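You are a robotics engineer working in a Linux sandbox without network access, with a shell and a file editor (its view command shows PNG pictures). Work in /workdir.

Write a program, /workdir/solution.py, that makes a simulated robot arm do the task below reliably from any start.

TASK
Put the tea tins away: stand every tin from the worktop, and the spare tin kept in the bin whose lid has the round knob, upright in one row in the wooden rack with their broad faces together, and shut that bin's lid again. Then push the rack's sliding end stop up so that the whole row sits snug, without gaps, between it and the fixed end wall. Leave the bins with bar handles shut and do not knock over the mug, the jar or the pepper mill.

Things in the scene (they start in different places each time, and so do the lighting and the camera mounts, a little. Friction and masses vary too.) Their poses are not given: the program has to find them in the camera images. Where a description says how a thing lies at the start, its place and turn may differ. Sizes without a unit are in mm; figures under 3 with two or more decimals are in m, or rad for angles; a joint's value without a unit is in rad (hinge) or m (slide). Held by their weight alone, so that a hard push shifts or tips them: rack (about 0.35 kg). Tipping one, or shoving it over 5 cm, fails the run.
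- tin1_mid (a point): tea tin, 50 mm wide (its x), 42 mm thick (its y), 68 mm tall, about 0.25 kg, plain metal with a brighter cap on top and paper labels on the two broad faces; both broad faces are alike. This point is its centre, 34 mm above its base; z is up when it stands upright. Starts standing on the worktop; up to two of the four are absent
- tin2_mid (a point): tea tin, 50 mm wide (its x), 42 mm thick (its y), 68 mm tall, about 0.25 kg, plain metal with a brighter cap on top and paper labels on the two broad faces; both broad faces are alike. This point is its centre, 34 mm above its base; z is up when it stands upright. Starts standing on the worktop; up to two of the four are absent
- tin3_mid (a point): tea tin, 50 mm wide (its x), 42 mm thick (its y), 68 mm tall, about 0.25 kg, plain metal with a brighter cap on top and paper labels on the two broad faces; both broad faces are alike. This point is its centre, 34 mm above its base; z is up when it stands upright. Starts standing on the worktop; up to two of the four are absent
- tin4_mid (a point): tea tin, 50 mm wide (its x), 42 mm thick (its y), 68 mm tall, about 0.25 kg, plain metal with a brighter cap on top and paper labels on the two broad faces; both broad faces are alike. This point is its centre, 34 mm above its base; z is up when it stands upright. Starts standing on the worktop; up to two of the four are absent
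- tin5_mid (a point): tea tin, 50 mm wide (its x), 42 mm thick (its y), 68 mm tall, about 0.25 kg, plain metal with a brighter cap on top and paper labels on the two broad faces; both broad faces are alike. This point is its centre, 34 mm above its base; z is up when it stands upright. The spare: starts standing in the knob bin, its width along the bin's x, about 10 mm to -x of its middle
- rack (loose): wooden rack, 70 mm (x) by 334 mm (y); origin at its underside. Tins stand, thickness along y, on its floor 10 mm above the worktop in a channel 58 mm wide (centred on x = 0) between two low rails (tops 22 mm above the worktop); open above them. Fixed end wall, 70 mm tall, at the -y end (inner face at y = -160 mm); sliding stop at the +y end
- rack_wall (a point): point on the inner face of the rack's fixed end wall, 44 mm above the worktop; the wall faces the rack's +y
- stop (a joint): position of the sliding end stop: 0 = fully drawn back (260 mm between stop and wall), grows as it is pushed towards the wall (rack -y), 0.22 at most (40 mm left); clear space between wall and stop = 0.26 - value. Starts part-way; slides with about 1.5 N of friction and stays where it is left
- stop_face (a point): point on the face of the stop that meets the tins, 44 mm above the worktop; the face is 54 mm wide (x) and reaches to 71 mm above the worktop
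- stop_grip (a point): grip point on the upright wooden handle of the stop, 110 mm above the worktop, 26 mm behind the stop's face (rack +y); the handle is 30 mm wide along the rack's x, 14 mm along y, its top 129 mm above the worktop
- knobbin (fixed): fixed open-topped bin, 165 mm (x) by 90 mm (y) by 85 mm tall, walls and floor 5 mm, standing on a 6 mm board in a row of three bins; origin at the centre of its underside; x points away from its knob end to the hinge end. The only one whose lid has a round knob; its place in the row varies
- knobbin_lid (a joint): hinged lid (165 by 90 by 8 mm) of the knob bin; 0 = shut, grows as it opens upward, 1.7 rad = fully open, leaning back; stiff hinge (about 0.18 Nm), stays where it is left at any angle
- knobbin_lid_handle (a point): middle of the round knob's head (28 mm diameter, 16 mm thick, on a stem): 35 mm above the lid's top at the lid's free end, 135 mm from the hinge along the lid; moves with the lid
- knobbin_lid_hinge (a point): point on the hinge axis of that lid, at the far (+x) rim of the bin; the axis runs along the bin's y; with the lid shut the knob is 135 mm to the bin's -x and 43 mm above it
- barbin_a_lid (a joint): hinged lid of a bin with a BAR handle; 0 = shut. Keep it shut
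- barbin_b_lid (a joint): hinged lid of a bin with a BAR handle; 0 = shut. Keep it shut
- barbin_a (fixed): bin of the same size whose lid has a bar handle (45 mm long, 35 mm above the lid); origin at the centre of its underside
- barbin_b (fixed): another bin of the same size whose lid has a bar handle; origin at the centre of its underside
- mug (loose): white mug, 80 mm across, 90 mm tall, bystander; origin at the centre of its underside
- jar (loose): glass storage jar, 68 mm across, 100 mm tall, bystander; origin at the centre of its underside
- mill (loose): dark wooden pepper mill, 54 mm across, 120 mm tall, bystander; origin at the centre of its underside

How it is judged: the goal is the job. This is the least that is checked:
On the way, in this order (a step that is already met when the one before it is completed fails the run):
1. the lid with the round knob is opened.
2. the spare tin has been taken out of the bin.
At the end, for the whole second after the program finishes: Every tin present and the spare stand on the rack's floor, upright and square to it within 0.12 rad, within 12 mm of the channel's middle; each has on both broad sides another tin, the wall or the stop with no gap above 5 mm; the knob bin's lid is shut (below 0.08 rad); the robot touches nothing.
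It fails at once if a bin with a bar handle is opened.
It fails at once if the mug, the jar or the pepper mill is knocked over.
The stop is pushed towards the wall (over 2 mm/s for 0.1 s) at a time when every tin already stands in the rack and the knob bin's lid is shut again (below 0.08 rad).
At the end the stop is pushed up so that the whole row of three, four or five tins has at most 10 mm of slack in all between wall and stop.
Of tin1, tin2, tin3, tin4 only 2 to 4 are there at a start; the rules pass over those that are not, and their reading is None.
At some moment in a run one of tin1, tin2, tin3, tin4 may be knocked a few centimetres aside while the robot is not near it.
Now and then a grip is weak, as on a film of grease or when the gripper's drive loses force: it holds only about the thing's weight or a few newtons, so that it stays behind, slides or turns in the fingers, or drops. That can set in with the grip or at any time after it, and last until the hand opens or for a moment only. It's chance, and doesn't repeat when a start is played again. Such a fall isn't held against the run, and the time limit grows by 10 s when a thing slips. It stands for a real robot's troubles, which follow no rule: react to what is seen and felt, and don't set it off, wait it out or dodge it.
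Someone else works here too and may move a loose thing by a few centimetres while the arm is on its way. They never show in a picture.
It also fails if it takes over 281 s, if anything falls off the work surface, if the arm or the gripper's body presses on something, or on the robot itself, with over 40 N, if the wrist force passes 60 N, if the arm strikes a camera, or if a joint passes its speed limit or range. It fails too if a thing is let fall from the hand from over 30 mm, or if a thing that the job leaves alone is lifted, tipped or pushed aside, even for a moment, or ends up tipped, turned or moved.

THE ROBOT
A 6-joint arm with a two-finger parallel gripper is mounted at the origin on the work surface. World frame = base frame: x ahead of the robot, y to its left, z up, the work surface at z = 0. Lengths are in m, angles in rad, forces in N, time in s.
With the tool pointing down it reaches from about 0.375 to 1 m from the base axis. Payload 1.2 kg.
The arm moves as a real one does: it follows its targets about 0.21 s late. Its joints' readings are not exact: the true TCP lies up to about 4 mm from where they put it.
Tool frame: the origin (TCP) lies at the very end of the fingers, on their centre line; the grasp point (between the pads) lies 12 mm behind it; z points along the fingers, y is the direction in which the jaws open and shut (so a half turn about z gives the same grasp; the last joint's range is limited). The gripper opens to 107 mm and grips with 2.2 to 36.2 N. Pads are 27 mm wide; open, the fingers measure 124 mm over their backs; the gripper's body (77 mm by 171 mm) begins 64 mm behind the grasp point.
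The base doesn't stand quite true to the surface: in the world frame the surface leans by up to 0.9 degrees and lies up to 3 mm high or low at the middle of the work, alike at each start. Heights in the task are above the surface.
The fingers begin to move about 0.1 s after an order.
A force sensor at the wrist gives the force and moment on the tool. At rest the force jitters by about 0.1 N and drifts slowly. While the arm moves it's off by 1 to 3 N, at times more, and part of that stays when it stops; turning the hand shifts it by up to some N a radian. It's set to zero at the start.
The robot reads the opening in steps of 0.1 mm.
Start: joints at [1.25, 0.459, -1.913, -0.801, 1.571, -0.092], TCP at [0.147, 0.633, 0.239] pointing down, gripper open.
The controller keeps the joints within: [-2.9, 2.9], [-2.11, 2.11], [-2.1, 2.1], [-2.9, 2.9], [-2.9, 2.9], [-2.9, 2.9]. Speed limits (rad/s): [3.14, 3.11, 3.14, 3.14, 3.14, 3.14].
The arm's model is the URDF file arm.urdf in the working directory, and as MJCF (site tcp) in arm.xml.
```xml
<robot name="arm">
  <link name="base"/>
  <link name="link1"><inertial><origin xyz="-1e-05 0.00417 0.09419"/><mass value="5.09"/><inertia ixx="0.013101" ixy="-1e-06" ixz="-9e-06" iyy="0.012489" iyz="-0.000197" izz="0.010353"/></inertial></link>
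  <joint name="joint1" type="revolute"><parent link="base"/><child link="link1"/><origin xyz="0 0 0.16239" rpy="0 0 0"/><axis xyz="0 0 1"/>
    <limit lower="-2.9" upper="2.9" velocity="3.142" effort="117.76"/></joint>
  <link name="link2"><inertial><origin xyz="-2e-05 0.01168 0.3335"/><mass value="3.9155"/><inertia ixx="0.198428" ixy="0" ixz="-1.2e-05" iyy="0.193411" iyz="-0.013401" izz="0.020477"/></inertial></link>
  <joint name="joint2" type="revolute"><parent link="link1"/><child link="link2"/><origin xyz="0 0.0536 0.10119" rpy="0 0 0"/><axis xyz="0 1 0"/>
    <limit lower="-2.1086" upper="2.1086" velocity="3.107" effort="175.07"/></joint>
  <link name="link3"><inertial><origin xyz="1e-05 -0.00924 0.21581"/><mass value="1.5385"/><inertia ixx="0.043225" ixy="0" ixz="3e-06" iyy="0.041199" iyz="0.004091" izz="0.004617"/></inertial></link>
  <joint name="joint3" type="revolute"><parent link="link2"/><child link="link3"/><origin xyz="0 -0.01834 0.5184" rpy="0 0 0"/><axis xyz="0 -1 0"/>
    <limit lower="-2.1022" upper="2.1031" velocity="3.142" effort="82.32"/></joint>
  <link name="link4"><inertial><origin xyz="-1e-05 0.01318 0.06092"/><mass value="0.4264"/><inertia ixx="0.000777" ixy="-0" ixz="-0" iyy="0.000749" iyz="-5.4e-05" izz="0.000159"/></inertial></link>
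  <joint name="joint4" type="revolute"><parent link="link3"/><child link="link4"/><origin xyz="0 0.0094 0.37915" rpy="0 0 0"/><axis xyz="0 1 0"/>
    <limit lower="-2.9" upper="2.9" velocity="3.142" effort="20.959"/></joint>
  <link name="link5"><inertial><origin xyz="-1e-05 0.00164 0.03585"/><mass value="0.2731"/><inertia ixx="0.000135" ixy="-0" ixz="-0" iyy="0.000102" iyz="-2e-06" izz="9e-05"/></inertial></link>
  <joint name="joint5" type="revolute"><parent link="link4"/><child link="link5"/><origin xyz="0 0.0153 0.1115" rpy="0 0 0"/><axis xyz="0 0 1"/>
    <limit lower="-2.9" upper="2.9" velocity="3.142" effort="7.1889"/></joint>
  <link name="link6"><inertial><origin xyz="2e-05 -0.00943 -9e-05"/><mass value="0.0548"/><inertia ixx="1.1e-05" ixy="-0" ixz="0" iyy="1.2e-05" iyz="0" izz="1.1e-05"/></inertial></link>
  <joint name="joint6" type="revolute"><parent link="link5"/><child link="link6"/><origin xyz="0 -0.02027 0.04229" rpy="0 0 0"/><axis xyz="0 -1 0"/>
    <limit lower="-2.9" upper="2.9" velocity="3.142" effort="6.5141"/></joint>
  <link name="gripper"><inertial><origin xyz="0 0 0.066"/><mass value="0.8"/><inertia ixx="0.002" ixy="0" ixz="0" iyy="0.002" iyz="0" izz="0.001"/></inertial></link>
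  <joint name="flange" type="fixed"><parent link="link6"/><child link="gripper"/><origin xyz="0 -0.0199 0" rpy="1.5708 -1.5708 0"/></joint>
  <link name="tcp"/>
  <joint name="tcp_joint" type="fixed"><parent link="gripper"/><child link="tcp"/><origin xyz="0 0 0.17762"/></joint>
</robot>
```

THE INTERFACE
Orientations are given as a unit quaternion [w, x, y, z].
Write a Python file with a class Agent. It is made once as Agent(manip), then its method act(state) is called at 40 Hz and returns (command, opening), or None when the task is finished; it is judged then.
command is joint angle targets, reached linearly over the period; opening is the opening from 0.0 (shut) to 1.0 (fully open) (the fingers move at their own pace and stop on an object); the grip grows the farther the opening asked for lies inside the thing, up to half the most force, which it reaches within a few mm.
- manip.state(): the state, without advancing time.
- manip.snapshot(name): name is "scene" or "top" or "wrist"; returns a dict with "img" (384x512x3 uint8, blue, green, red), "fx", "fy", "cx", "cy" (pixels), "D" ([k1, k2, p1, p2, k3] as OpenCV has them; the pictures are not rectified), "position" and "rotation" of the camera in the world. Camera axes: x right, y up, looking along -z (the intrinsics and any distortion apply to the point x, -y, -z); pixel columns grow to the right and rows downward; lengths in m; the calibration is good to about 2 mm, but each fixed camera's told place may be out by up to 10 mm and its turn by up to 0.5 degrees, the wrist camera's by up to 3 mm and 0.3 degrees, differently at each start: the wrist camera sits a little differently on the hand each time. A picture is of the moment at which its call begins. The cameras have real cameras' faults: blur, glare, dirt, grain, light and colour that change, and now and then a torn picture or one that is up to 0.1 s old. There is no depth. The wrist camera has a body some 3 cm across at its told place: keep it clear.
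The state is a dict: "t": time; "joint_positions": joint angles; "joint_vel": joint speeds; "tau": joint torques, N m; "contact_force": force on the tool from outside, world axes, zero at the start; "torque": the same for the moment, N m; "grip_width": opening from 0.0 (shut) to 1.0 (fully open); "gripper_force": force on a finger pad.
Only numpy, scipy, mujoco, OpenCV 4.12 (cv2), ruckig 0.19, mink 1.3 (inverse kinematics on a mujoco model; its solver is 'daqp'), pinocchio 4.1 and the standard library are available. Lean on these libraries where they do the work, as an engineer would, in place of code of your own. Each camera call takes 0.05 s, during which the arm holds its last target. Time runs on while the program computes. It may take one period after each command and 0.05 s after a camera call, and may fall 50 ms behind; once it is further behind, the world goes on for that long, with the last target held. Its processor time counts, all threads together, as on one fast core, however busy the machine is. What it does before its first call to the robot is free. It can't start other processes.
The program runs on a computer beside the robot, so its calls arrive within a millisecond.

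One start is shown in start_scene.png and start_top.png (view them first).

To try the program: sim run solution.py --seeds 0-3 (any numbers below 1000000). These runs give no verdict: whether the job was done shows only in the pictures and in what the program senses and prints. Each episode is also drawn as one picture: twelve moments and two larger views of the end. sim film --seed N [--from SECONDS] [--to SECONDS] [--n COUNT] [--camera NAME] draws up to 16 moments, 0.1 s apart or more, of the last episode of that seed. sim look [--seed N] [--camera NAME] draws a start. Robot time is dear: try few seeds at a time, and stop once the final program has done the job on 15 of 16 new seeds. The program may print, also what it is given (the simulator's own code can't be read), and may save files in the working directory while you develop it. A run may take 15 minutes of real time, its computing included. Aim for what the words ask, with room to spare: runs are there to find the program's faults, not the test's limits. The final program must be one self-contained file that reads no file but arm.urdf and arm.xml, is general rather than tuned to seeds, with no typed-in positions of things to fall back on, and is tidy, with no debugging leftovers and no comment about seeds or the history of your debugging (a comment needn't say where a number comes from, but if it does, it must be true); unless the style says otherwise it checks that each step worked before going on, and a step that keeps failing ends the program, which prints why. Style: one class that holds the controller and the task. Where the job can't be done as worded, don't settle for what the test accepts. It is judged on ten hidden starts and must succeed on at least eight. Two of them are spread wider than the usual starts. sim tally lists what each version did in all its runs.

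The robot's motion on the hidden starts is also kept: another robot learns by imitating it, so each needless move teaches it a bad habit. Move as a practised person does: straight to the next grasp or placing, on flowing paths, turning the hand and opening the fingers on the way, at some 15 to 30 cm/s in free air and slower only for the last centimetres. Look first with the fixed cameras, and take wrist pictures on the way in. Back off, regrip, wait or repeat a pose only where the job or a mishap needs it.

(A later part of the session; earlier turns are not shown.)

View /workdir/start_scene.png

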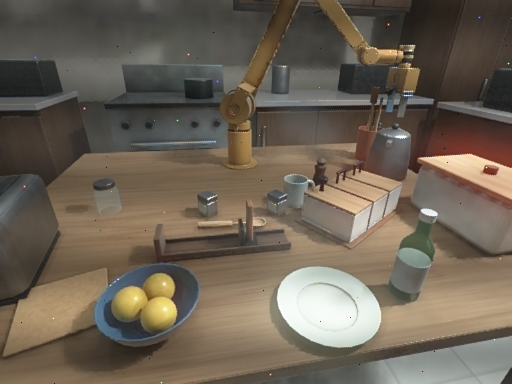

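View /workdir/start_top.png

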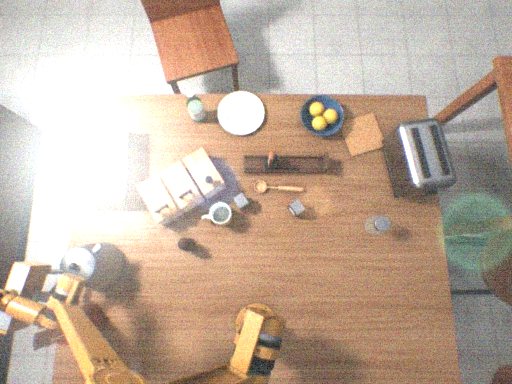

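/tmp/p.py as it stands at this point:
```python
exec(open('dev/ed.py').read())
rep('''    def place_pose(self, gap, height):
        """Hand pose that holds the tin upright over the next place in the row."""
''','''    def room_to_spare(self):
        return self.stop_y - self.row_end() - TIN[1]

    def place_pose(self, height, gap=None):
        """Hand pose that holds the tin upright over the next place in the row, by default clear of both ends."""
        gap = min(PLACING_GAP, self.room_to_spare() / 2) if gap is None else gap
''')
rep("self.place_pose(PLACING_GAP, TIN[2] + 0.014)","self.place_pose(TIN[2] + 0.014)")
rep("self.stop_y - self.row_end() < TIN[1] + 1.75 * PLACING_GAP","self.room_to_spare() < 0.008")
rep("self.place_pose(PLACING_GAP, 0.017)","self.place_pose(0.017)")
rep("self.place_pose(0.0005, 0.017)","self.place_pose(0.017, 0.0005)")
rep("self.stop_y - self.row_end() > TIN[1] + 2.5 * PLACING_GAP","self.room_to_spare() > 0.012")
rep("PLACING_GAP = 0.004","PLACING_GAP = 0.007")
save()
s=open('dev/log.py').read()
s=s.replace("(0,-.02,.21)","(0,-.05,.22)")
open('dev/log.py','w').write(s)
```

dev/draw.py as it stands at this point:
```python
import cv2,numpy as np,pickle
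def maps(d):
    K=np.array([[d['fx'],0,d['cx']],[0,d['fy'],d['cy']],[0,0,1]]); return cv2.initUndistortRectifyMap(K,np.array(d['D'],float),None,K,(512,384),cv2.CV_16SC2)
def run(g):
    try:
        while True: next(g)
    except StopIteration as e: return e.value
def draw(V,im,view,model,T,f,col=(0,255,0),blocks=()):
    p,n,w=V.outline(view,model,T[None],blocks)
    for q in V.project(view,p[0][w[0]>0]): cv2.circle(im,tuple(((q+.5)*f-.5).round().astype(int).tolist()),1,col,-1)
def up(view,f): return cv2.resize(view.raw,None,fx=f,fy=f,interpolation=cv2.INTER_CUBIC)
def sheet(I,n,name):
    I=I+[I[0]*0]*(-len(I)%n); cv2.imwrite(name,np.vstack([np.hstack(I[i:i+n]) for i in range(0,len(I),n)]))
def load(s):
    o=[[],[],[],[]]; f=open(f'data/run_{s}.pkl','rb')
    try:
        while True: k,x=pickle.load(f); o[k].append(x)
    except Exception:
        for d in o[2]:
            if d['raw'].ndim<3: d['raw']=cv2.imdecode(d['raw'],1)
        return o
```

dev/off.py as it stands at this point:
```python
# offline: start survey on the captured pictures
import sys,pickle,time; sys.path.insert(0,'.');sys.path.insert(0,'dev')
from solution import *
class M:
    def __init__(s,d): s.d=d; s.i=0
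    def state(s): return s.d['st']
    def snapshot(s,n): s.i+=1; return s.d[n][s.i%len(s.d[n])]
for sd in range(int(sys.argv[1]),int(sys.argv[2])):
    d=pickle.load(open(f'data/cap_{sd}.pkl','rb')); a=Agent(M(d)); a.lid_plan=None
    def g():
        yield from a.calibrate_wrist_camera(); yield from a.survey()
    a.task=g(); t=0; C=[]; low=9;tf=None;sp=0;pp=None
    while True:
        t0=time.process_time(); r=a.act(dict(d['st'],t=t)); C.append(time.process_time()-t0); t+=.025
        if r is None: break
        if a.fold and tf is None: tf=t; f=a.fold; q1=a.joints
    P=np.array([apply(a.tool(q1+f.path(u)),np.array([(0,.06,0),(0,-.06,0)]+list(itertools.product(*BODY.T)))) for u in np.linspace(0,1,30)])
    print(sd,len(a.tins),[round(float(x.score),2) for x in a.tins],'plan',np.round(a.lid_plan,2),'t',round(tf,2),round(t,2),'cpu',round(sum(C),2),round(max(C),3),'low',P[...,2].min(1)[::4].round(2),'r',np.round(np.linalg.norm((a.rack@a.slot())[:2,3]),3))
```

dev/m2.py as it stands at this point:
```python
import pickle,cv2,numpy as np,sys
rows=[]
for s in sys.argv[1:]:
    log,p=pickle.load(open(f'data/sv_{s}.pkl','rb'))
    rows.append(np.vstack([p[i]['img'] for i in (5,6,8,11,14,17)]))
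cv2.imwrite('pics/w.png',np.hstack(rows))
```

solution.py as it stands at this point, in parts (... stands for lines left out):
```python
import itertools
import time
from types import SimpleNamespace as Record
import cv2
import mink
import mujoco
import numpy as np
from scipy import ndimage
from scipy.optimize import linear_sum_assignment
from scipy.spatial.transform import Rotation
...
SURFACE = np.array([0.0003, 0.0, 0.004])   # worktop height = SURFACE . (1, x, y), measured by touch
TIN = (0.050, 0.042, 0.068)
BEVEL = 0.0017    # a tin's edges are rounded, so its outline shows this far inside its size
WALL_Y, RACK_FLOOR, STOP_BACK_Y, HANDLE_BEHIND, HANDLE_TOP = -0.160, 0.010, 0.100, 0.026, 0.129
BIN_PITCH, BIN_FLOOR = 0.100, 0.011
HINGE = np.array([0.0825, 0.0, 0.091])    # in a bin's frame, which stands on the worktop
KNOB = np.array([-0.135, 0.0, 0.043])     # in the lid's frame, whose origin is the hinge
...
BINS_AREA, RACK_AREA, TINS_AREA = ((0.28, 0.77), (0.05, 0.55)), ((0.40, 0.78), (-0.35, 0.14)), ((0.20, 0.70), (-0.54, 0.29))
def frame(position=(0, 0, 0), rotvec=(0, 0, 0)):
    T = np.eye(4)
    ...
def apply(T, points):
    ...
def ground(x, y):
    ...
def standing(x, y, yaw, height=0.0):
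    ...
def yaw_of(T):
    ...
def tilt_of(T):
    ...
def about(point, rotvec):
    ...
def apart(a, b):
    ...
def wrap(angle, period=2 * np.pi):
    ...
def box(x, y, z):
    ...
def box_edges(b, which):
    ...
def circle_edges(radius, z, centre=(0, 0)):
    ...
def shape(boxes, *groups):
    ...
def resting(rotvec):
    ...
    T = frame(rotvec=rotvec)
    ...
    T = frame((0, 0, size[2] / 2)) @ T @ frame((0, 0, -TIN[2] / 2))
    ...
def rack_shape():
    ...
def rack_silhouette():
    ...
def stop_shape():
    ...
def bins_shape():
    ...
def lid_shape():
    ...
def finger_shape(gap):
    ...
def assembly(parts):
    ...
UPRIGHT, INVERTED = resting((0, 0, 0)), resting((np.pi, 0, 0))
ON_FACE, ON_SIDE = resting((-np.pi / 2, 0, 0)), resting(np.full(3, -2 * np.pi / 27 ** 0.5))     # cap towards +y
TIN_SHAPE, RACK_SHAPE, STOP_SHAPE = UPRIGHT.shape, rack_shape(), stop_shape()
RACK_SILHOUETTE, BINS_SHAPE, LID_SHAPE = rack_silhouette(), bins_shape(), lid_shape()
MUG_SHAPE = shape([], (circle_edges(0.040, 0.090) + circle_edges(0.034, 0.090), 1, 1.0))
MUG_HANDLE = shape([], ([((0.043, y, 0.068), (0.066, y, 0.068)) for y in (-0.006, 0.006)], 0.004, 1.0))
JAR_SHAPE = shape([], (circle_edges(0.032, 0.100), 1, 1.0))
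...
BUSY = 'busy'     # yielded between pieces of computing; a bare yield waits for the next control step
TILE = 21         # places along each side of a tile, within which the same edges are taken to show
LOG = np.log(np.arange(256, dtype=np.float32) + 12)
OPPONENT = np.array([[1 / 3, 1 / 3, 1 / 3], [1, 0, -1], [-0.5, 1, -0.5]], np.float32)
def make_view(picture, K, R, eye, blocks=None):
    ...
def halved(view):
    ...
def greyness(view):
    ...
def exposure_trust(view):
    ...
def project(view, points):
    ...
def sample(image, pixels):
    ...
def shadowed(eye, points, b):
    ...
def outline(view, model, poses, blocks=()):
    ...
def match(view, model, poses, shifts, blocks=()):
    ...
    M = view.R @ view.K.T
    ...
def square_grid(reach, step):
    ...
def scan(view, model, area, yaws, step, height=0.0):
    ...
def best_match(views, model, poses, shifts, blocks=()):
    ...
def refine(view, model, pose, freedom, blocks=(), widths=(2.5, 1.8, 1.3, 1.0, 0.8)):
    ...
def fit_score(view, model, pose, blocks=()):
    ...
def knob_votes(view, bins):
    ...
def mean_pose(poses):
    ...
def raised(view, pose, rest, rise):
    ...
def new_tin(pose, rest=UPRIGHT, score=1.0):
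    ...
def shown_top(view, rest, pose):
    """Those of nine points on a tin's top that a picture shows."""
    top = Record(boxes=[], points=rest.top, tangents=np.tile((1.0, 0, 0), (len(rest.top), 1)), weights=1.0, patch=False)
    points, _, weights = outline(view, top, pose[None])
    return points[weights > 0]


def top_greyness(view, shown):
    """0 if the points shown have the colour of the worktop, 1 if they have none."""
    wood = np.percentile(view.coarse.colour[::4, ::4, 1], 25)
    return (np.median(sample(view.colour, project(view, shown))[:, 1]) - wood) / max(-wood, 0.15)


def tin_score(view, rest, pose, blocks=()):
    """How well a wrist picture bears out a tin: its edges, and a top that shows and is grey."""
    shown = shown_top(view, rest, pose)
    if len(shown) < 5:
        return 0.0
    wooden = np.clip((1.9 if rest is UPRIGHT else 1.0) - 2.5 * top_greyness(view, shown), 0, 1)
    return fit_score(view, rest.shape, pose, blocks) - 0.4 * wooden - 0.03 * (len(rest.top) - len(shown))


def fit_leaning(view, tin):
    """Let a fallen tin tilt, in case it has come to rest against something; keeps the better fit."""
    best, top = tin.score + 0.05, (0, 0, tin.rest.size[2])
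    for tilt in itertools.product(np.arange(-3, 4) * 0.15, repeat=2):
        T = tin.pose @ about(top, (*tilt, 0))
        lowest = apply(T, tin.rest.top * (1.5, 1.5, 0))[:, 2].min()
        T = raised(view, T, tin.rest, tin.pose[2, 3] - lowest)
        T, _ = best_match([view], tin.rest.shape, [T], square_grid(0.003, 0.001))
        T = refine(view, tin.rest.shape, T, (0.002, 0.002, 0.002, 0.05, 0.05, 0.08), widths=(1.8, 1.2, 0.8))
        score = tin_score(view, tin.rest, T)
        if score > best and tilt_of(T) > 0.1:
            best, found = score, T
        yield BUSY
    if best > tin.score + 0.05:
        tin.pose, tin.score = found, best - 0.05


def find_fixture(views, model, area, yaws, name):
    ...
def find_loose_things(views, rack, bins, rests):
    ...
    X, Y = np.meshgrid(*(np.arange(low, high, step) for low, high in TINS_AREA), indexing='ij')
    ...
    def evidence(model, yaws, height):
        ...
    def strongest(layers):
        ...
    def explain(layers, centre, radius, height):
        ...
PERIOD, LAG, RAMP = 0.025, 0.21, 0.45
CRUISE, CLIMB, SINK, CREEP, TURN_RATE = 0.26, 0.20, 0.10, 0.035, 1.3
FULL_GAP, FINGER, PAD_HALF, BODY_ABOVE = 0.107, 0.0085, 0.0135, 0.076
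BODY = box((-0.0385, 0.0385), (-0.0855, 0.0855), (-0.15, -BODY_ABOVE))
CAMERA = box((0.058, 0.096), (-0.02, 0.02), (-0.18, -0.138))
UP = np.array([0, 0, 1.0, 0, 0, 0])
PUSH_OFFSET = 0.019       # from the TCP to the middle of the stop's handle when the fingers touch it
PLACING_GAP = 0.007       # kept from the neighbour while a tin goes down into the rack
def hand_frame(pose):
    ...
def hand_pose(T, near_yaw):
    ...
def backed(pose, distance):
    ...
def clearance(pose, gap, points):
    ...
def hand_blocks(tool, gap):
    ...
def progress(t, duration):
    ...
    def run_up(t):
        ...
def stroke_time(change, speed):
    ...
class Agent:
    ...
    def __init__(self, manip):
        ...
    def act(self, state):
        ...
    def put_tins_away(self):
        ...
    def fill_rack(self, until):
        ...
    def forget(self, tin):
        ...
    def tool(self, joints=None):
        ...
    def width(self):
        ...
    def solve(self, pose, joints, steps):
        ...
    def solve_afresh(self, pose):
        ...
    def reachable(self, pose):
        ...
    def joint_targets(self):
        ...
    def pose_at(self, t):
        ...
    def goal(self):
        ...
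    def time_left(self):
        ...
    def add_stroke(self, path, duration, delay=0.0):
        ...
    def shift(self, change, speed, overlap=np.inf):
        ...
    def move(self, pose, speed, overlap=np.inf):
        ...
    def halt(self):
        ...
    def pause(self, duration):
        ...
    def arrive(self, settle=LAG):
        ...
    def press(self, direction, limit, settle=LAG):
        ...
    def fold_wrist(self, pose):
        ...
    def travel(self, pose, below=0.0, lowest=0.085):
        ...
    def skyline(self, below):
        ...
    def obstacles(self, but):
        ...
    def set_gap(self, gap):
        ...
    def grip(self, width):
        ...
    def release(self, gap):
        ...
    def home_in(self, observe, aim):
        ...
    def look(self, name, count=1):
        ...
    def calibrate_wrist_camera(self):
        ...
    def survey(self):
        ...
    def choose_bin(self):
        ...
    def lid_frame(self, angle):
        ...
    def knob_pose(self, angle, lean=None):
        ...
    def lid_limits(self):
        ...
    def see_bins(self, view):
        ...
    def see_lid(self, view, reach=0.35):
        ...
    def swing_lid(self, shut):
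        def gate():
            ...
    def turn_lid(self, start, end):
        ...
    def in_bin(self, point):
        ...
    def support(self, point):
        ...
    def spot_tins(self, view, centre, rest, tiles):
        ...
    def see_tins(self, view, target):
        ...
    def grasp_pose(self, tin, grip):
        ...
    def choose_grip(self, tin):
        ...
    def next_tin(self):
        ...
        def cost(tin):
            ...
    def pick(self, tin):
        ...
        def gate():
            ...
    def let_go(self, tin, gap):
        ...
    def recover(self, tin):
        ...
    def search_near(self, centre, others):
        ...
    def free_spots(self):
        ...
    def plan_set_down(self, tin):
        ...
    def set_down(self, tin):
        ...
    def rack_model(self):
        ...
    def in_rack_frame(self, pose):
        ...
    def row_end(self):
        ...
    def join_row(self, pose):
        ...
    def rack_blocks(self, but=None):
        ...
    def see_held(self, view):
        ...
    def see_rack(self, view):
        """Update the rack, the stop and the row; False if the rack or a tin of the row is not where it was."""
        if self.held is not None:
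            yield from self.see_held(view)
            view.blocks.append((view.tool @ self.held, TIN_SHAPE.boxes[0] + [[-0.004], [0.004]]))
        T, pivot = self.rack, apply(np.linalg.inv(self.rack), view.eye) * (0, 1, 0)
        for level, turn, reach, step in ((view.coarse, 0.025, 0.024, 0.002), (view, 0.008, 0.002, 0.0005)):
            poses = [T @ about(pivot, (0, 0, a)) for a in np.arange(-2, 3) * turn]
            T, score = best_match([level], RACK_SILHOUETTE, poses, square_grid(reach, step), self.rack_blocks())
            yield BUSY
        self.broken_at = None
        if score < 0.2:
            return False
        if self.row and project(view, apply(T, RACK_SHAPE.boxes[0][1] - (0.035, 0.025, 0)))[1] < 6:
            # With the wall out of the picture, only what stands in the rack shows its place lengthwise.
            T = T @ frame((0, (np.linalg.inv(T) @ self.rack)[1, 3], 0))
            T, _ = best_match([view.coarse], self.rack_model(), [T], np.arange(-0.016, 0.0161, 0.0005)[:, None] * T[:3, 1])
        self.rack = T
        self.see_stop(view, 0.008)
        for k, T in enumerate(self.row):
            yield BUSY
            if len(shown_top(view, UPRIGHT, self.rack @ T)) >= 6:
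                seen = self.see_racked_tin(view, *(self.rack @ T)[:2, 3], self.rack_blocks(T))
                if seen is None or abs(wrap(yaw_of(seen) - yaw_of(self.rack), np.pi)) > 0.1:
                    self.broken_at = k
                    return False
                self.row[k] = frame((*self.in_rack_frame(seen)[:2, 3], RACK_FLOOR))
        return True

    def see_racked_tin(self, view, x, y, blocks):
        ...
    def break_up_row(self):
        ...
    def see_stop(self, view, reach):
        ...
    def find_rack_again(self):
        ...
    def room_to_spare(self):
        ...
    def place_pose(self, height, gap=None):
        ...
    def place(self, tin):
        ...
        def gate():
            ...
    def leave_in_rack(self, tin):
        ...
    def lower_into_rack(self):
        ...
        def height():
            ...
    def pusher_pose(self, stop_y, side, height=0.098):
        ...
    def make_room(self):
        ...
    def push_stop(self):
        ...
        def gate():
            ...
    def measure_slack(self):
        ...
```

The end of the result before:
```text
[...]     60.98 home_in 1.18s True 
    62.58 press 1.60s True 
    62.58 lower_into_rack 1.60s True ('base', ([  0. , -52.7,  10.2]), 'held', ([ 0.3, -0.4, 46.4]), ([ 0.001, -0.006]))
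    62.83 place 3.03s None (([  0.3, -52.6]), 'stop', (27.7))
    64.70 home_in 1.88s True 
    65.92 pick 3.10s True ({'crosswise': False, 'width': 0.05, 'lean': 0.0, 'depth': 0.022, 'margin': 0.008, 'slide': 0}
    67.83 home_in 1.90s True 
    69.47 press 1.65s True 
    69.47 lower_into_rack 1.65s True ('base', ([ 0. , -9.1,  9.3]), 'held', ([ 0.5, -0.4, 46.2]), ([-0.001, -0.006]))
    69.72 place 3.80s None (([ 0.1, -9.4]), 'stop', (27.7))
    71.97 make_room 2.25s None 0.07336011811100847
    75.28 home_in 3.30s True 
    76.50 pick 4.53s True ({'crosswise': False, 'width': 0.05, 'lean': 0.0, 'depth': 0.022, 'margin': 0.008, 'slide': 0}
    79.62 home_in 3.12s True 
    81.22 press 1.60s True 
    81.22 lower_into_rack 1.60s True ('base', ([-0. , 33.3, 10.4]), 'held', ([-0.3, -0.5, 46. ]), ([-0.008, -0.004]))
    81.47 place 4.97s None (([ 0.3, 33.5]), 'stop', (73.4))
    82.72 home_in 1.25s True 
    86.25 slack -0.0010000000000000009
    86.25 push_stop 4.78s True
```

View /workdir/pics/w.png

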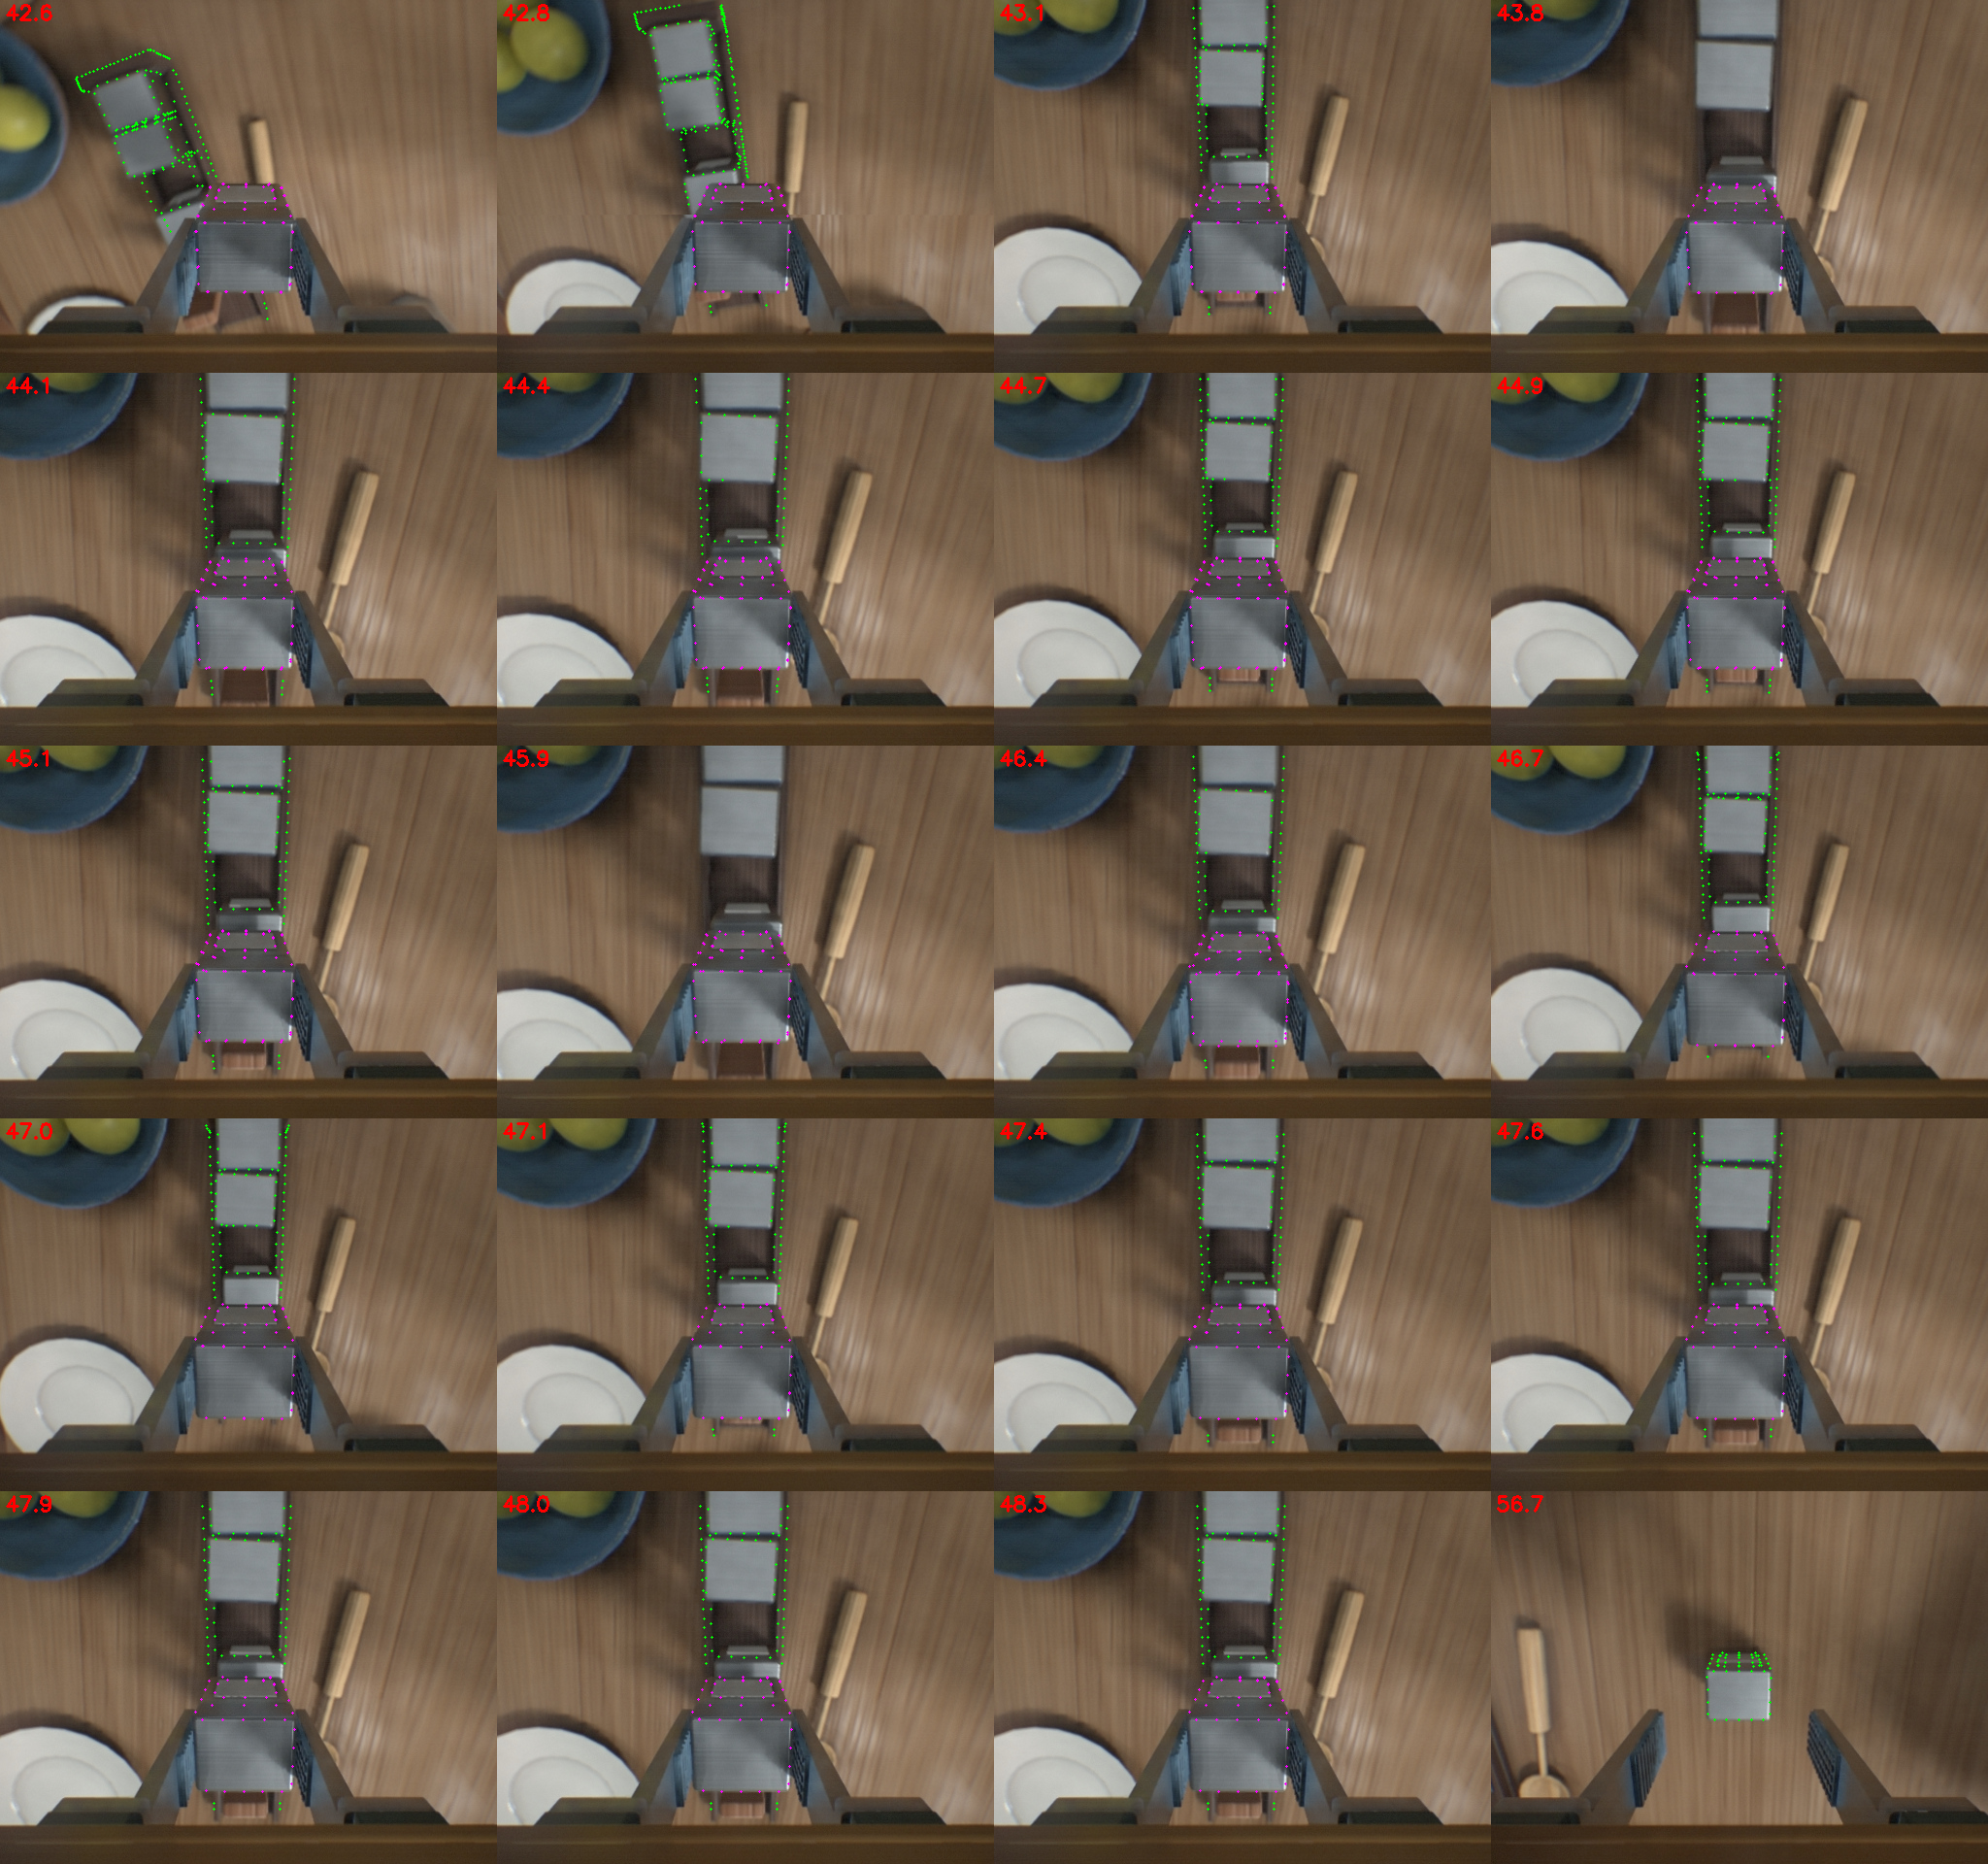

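```bash
cd /workdir; export OPENBLAS_NUM_THREADS=1; cat > /tmp/p.py <<'E'
exec(open('dev/ed.py').read())
between("def top_greyness(","def fit_leaning",'''def tin_score(view, rest, pose, blocks=()):
    """How well a wrist picture bears out a tin: its edges, and a top that shows and is neither brown nor dark."""
    shown = shown_top(view, rest, pose)
    if len(shown) < 5:
        return 0.0
    top, around = np.median(sample(view.colour, project(view, shown)), 0), view.coarse.colour[::4, ::4]
    wood = np.percentile(around[..., 1], 25)
    metal = (top[1] - wood) / max(-wood, 0.15)
    if rest is UPRIGHT:
        metal += min(top[0] - np.median(around[..., 0]), 0.1) - 0.3
    return fit_score(view, rest.shape, pose, blocks) - 0.4 * np.clip(1 - 2.5 * metal, 0, 1) - 0.03 * (len(rest.top) - len(shown))


''')
rep("""            T, _ = best_match([view.coarse], self.rack_model(), [T], np.arange(-0.016, 0.0161, 0.0005)[:, None] * T[:3, 1])
""","""            shifted, _ = best_match([view.coarse], self.rack_model(), [T], np.arange(-0.016, 0.017, 0.001)[:, None] * T[:3, 1])
            T = shifted if apart(shifted[:3, 3], T[:3, 3]) > 0.0035 else T
""")
save()
E
python /tmp/p.py
cat > dev/off.py <<'E'
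import sys,pickle,time; sys.path.insert(0,'.');sys.path.insert(0,'dev')
from solution import *; import solution as V; from draw import *
np.set_printoptions(suppress=True,precision=3,linewidth=200)
class M:
    def __init__(s,d): s.d=d; s.i=0
    def state(s): return s.d['st']
    def snapshot(s,n): s.i+=1; return s.d[n][s.i%len(s.d[n])]
O=[];TT=[];I=[]
for sd in range(int(sys.argv[1]),int(sys.argv[2])):
    d=pickle.load(open(f'data/cap_{sd}.pkl','rb')); a=Agent(M(d))
    def g():
        yield from a.calibrate_wrist_camera(); yield from a.survey()
    a.task=g(); t=0
    while a.act(dict(d['st'],t=t)) is not None: t+=.025
    O.append([*a.rack[:2,3],yaw_of(a.rack),np.linalg.norm(apply(a.rack,(0,-.139,0))[:2]),*a.bins[:2,3],yaw_of(a.bins),np.linalg.norm(apply(a.bin,HINGE)[:2]),*a.lid_plan,*np.ravel([b.pose[:2,3] for b in a.bystanders])])
    TT+=[x.pose[:2,3] for x in a.tins]
    print(sd,[round(float(x.score),2) for x in a.tins],end='; ')
    v=a.first_top_view; im=up(v,1.5)
    for x in a.tins: draw(V,im,v,UPRIGHT.outline,x.pose,1.5)
    for b in a.bystanders: draw(V,im,v,b.shape,b.pose,1.5,(0,0,255))
    draw(V,im,v,a.rack_model(),a.rack,1.5,(255,0,0)); cv2.circle(im,tuple((project(v,apply(a.lid_frame(0),KNOB))*1.5).astype(int).tolist()),12,(0,255,255))
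    im=im[130:430,170:640].copy(); cv2.putText(im,str(sd),(5,25),0,.8,(0,0,255),2); I.append(im)
O=np.array(O); print('\n',O.min(0),'\n',O.max(0),'\n',np.min(TT,0),np.max(TT,0),np.sort(np.linalg.norm(TT,axis=1))[[0,-1]])
sheet(I[-24:],4,'pics/w.png')
E
python dev/off.py 0 48
```

View /workdir/pics/w.png

```text
0 [0.96, 0.89]; 1 [1.02, 1.0, 0.98, 0.97]; 2 [0.93, 0.88]; 3 [0.93, 0.92, 0.9, 0.89]; 4 [0.99, 0.96, 0.95]; 5 [0.89, 0.89, 0.88, 0.86]; 6 [1.04, 1.02, 1.01, 0.93]; 7 [1.0, 0.95, 0.89]; 8 [0.98, 0.97, 0.96]; 9 [0.93, 0.83, 0.83]; 10 [0.97, 0.96, 0.95, 0.94]; 11 [0.98, 0.97, 0.88, 0.84]; 12 [0.99, 0.98, 0.93, 0.9]; 13 [0.96, 0.92]; 14 [0.92, 0.91, 0.91, 0.89]; 15 [1.02, 0.99, 0.94]; 16 [0.98, 0.97, 0.97, 0.95]; 17 [0.97, 0.97]; 18 [1.01, 0.98, 0.92]; 19 [0.99, 0.95, 0.89, 0.82]; 20 [0.98, 0.9]; 21 [1.01, 0.93]; 22 [1.01, 0.99, 0.82]; 23 [0.96, 0.8]; 24 [0.98, 0.96, 0.9, 0.87]; 25 [1.02, 0.96, 0.96, 0.93]; 26 [1.05, 1.04, 1.02, 0.99]; 27 [1.03, 0.99]; 28 [0.99, 0.99, 0.96, 0.93]; 29 [0.99, 0.98, 0.96, 0.96]; 30 [0.96, 0.95, 0.85]; 31 [0.99, 0.97, 0.84]; 32 [1.01, 0.99, 0.98]; 33 [1.05, 1.03, 0.97]; 34 [0.91, 0.89, 0.86, 0.82]; 35 [1.05, 1.0]; 36 [0.95, 0.95, 0.93]; 37 [0.91, 0.76]; 38 [1.01, 0.98, 0.91]; 39 [1.01, 1.0, 0.93, 0.93]; 40 [0.99, 0.96]; 41 [0.97, 0.88]; 42 [0.91, 0.91, 0.9, 0.9]; 43 [1.04, 1.02]; 44 [0.96, 0.94]; 45 [0.96, 0.9, 0.74]; 46 [0.99, 0.97, 0.97, 0.77]; 47 [0.96, 0.93, 0.89]; 
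 [ 0.504 -0.225 -0.121  0.592  0.431  0.167 -0.055  0.573  1.67   0.2    0.33  -0.48   0.372 -0.512] 
 [ 0.685 -0.006  0.125  0.714  0.596  0.394  0.994  0.734  1.67   0.36   0.502  0.262  0.584  0.2  ] 
 [ 0.284 -0.432] [0.552 0.116] [0.416 0.606]
```

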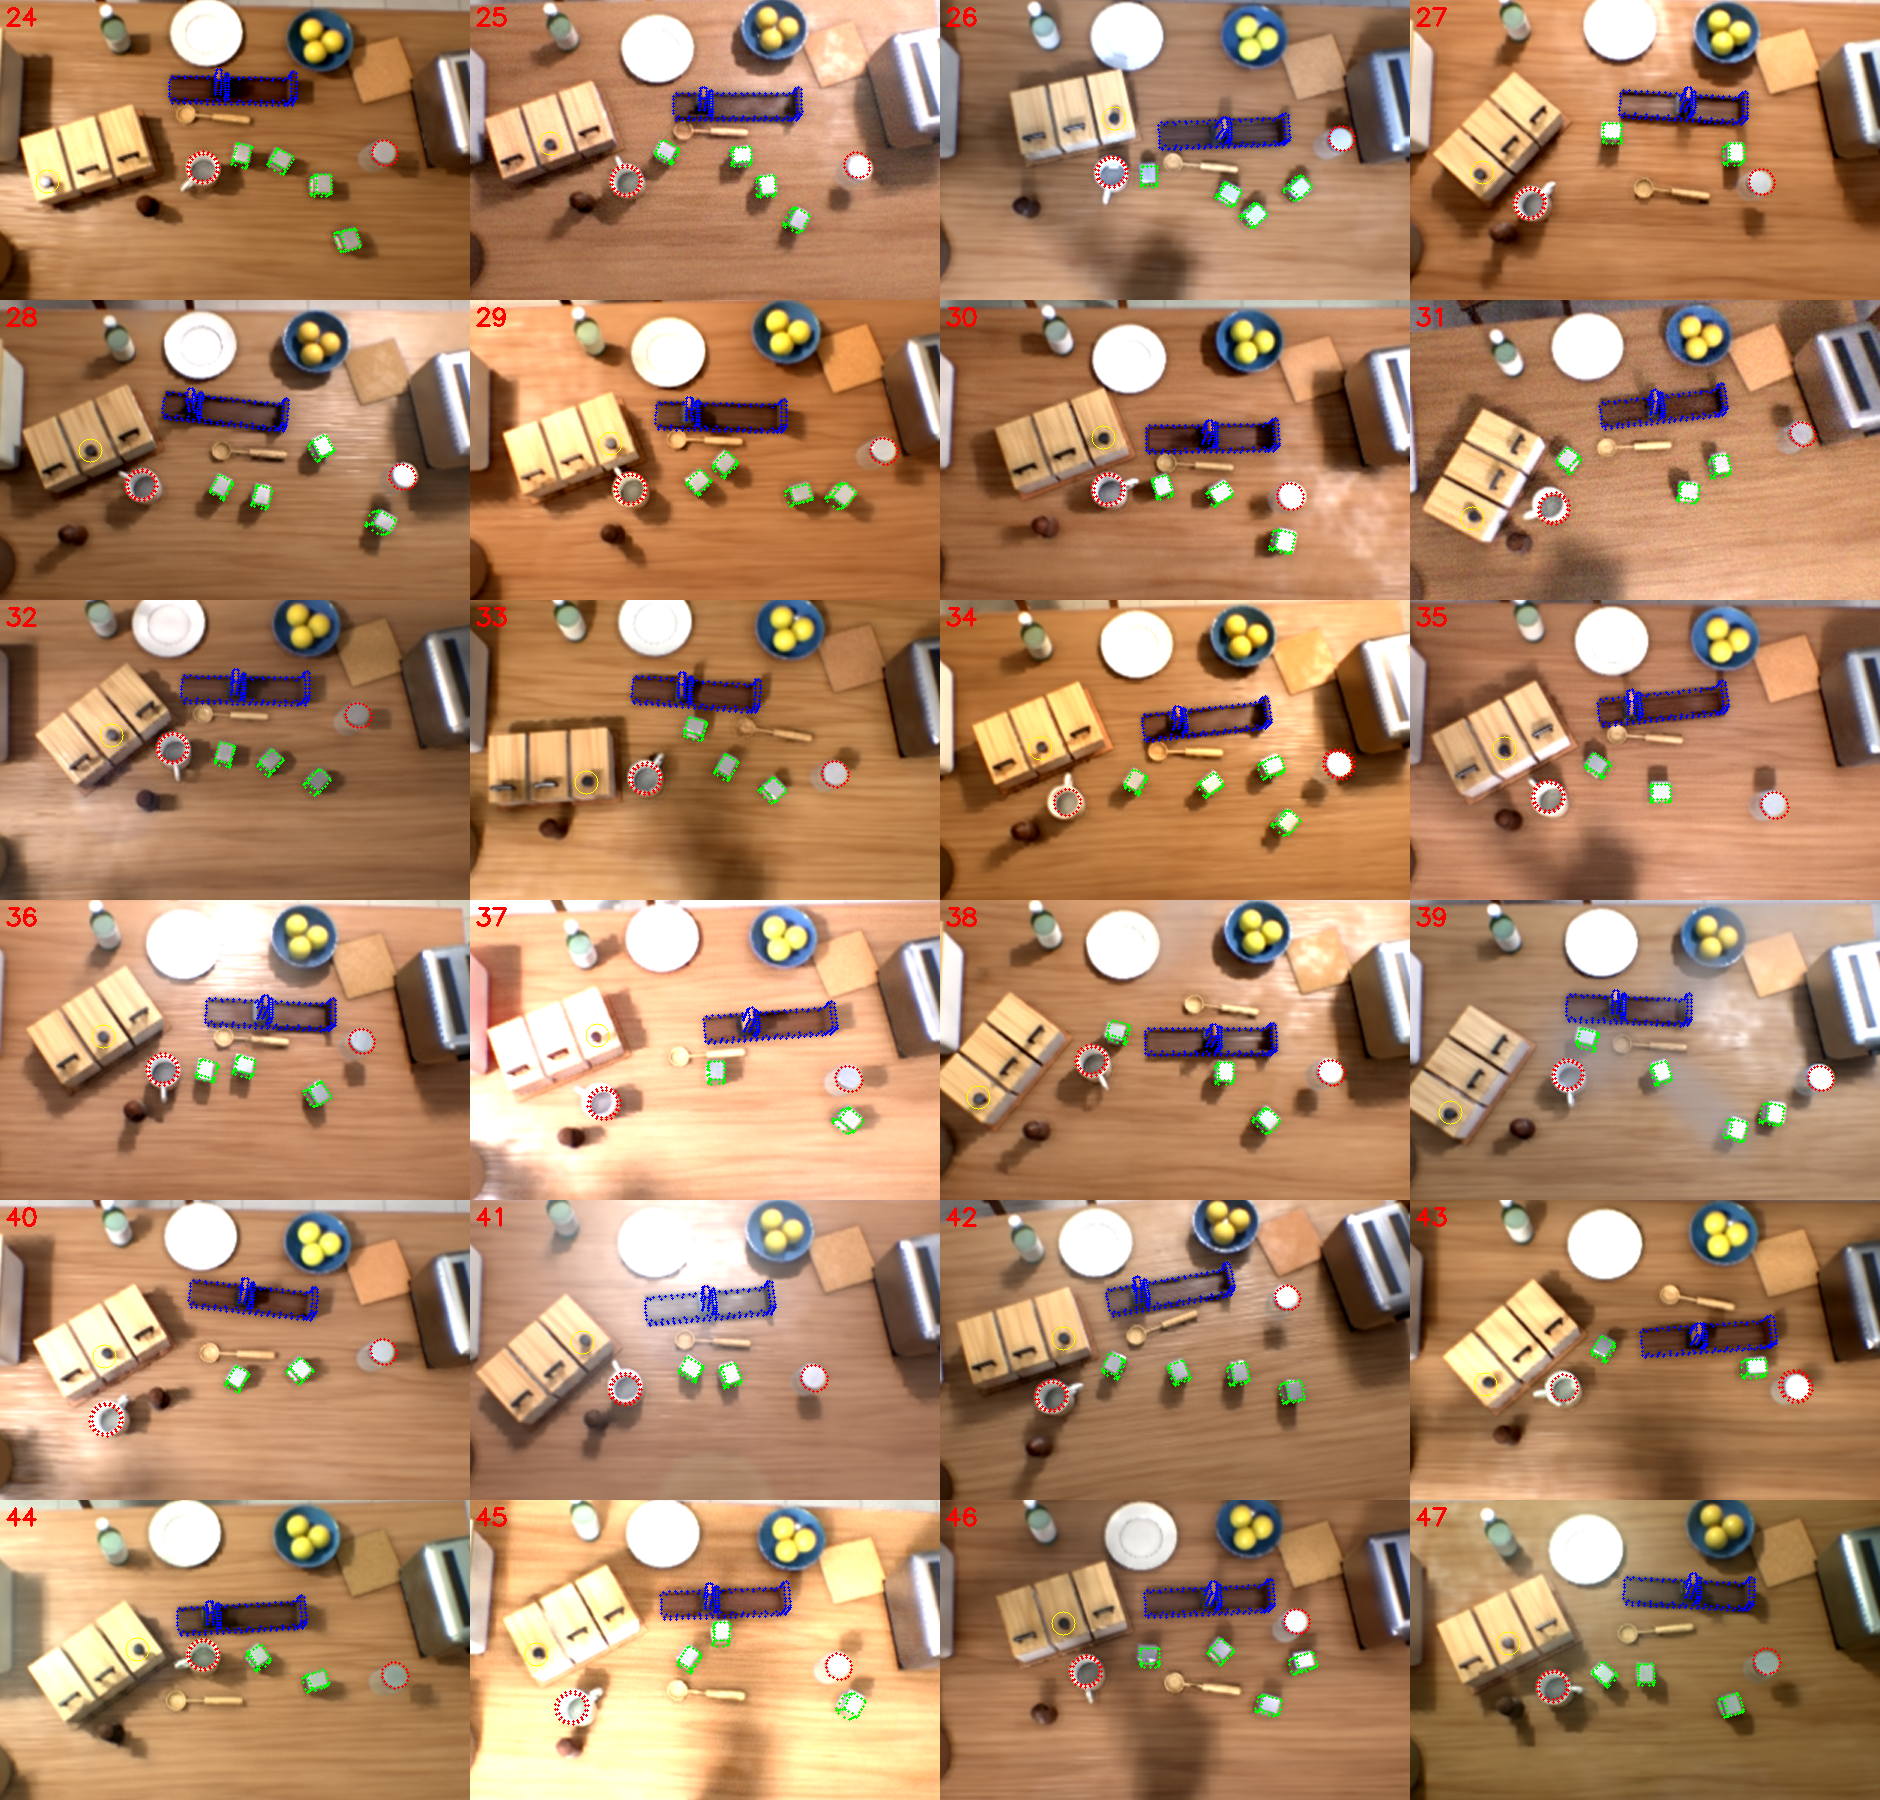

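```bash
cd /workdir; export OPENBLAS_NUM_THREADS=1; cat > /tmp/k.py <<'E'
import sys; sys.path.insert(0,'.')
from solution import *
np.set_printoptions(suppress=True,precision=3,linewidth=200)
a=Agent(None)
for r in (.33,.36,.39,.7,.72,.74,.76,.78,.8):
  for z in (.056,.17,.21):
    p=np.r_[r*np.cos(-.4),r*np.sin(-.4),z,-np.pi/2,0,0]; q=a.solve_afresh(p); T=a.tool(q)
    print(r,z,q,(T[:3,3]-p[:3])*1e3,T[:3,2],'l4',a.data.body('link4').xpos)
for r in (.52,.73,.76,.79,.82):
  for dy in (-.6,0,.6):
    a.bin=standing(r*np.cos(.5),r*np.sin(.5),.5+dy)@frame((-.0825,0,0)); a.lid_plan=None; pl=a.lid_limits()
    e=[np.abs(a.tool(a.solve_afresh(P))-hand_frame(P))[:3,:3].max() for P in [a.knob_pose(x) for x in np.linspace(0,pl[0],6)]+[backed(a.knob_pose(pl[0]),.09)]]
    print(r,dy,np.round(pl,2),np.round(e,2))
E
python /tmp/k.py
```

```text
0.33 0.056 [-0.583  0.773 -2.057  1.883 -1.571 -2.154] [ 0. -0.  0.] [-0. -0. -1.] l4 [ 0.424 -0.226  0.274]
0.33 0.17 [-0.583  0.551 -2.013  2.149 -1.571 -2.154] [0. 0. 0.] [-0. -0. -1.] l4 [ 0.424 -0.226  0.388]
0.33 0.21 [-0.583  0.482 -1.981  2.249 -1.571 -2.154] [ 0. -0.  0.] [-0. -0. -1.] l4 [ 0.424 -0.226  0.428]
0.36 0.056 [-0.567  0.795 -1.972  1.945 -1.571 -2.138] [-0.  0. -0.] [ 0. -0. -1.] l4 [ 0.453 -0.236  0.274]
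0.36 0.17 [-0.567  0.587 -1.93   2.196 -1.571 -2.138] [-0. -0. -0.] [ 0. -0. -1.] l4 [ 0.453 -0.236  0.388]
0.36 0.21 [-0.567  0.523 -1.899  2.291 -1.571 -2.138] [-0. -0. -0.] [ 0. -0. -1.] l4 [ 0.453 -0.236  0.428]
0.39 0.056 [-0.554  0.82  -1.886  2.007 -1.571 -2.125] [-0.  0.  0.] [ 0. -0. -1.] l4 [ 0.482 -0.246  0.274]
0.39 0.17 [-0.554  0.624 -1.845  2.244 -1.571 -2.125] [ 0.  0. -0.] [ 0. -0. -1.] l4 [ 0.482 -0.246  0.388]
0.39 0.21 [-0.554  0.564 -1.814  2.334 -1.571 -2.125] [-0. -0.  0.] [ 0. -0. -1.] l4 [ 0.482 -0.246  0.428]
0.7 0.056 [-0.486  1.285 -0.653  2.774 -1.571 -2.057] [ 0.  0. -0.] [ 0. -0. -1.] l4 [ 0.774 -0.358  0.274]
0.7 0.17 [-0.487  1.137 -0.664  2.86  -1.573 -2.057] [-0.104  0.044 -0.052] [ 0.047 -0.022 -0.999] l4 [ 0.763 -0.353  0.395]
0.7 0.21 [-0.487  1.074 -0.679  2.86  -1.575 -2.058] [-0.191  0.081 -0.112] [ 0.09  -0.042 -0.995] l4 [ 0.753 -0.348  0.442]
0.72 0.056 [-0.483  1.348 -0.5    2.86  -1.571 -2.054] [-0.01   0.004 -0.003] [ 0.004 -0.002 -1.   ] l4 [ 0.791 -0.365  0.274]
0.72 0.17 [-0.485  1.161 -0.591  2.86  -1.575 -2.055] [-0.206  0.087 -0.097] [ 0.091 -0.043 -0.995] l4 [ 0.771 -0.356  0.402]
0.72 0.21 [-0.485  1.099 -0.607  2.86  -1.578 -2.056] [-0.289  0.122 -0.159] [ 0.132 -0.062 -0.989] l4 [ 0.762 -0.351  0.448]
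0.74 0.056 [-0.482  1.372 -0.421  2.86  -1.574 -2.053] [-0.138  0.058 -0.03 ] [ 0.054 -0.025 -0.998] l4 [ 0.799 -0.367  0.282]
0.74 0.17 [-0.483  1.187 -0.515  2.86  -1.578 -2.054] [-0.319  0.135 -0.139] [ 0.136 -0.063 -0.989] l4 [ 0.779 -0.358  0.408]
0.74 0.21 [-0.484  1.127 -0.531  2.86  -1.58  -2.054] [-0.398  0.168 -0.205] [ 0.175 -0.082 -0.981] l4 [ 0.77  -0.354  0.453]
0.76 0.056 [-0.481  1.398 -0.338  2.86  -1.577 -2.051] [-0.285  0.12  -0.054] [ 0.106 -0.048 -0.993] l4 [ 0.805 -0.37   0.29 ]
0.76 0.17 [-0.482  1.215 -0.435  2.86  -1.581 -2.052] [-0.447  0.189 -0.18 ] [ 0.183 -0.084 -0.98 ] l4 [ 0.786 -0.361  0.414]
0.76 0.21 [-0.482  1.156 -0.452  2.86  -1.583 -2.052] [-0.523  0.221 -0.249] [ 0.22  -0.102 -0.97 ] l4 [ 0.777 -0.356  0.458]
0.78 0.056 [-0.481  1.427 -0.25   2.859 -1.584 -2.05 ] [-0.616  0.26  -0.025] [ 0.161 -0.07  -0.984] l4 [ 0.81  -0.372  0.297]
0.78 0.17 [-0.481  1.246 -0.35   2.86  -1.584 -2.05 ] [-0.597  0.252 -0.217] [ 0.231 -0.106 -0.967] l4 [ 0.792 -0.363  0.419]
0.78 0.21 [-0.481  1.188 -0.367  2.86  -1.586 -2.05 ] [-0.669  0.283 -0.291] [ 0.266 -0.122 -0.956] l4 [ 0.783 -0.359  0.463]
0.8 0.056 [-0.48   1.418 -0.25   2.787 -1.589 -2.048] [-0.869  0.367 -0.045] [ 0.234 -0.102 -0.967] l4 [ 0.81  -0.371  0.306]
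0.8 0.17 [-0.48   1.28  -0.258  2.86  -1.588 -2.048] [-0.78   0.33  -0.252] [ 0.282 -0.128 -0.951] l4 [ 0.797 -0.365  0.424]
0.8 0.21 [-0.48   1.223 -0.276  2.86  -1.59  -2.048] [-0.848  0.358 -0.332] [ 0.315 -0.143 -0.938] l4 [ 0.788 -0.36   0.467]
0.52 -0.6 [1.67 0.2 ] [0. 0. 0. 0. 0. 0. 0.]
0.52 0 [1.67 0.2 ] [0. 0. 0. 0. 0. 0. 0.]
0.52 0.6 [1.67 0.2 ] [0. 0. 0. 0. 0. 0. 0.]
0.73 -0.6 [1.67 0.36] [0.   0.   0.   0.   0.   0.   0.02]
0.73 0 [1.67 0.32] [0.   0.   0.   0.   0.   0.01 0.04]
0.73 0.6 [1.67 0.36] [0.   0.   0.   0.   0.   0.   0.04]
0.76 -0.6 [1.6  0.44] [0.   0.   0.   0.   0.   0.   0.01]
0.76 0 [1.6  0.44] [0. 0. 0. 0. 0. 0. 0.]
0.76 0.6 [1.6  0.44] [0.   0.   0.   0.   0.   0.01 0.02]
0.79 -0.6 [1.48 0.56] [0. 0. 0. 0. 0. 0. 0.]
0.79 0 [1.52 0.52] [0. 0. 0. 0. 0. 0. 0.]
0.79 0.6 [1.48 0.56] [0. 0. 0. 0. 0. 0. 0.]
0.82 -0.6 [1.48 0.56] [0.03 0.02 0.02 0.02 0.05 0.07 0.03]
0.82 0 [1.48 0.56] [0.   0.   0.   0.   0.   0.03 0.  ]
0.82 0.6 [1.48 0.56] [0.03 0.02 0.03 0.04 0.06 0.09 0.04]
```

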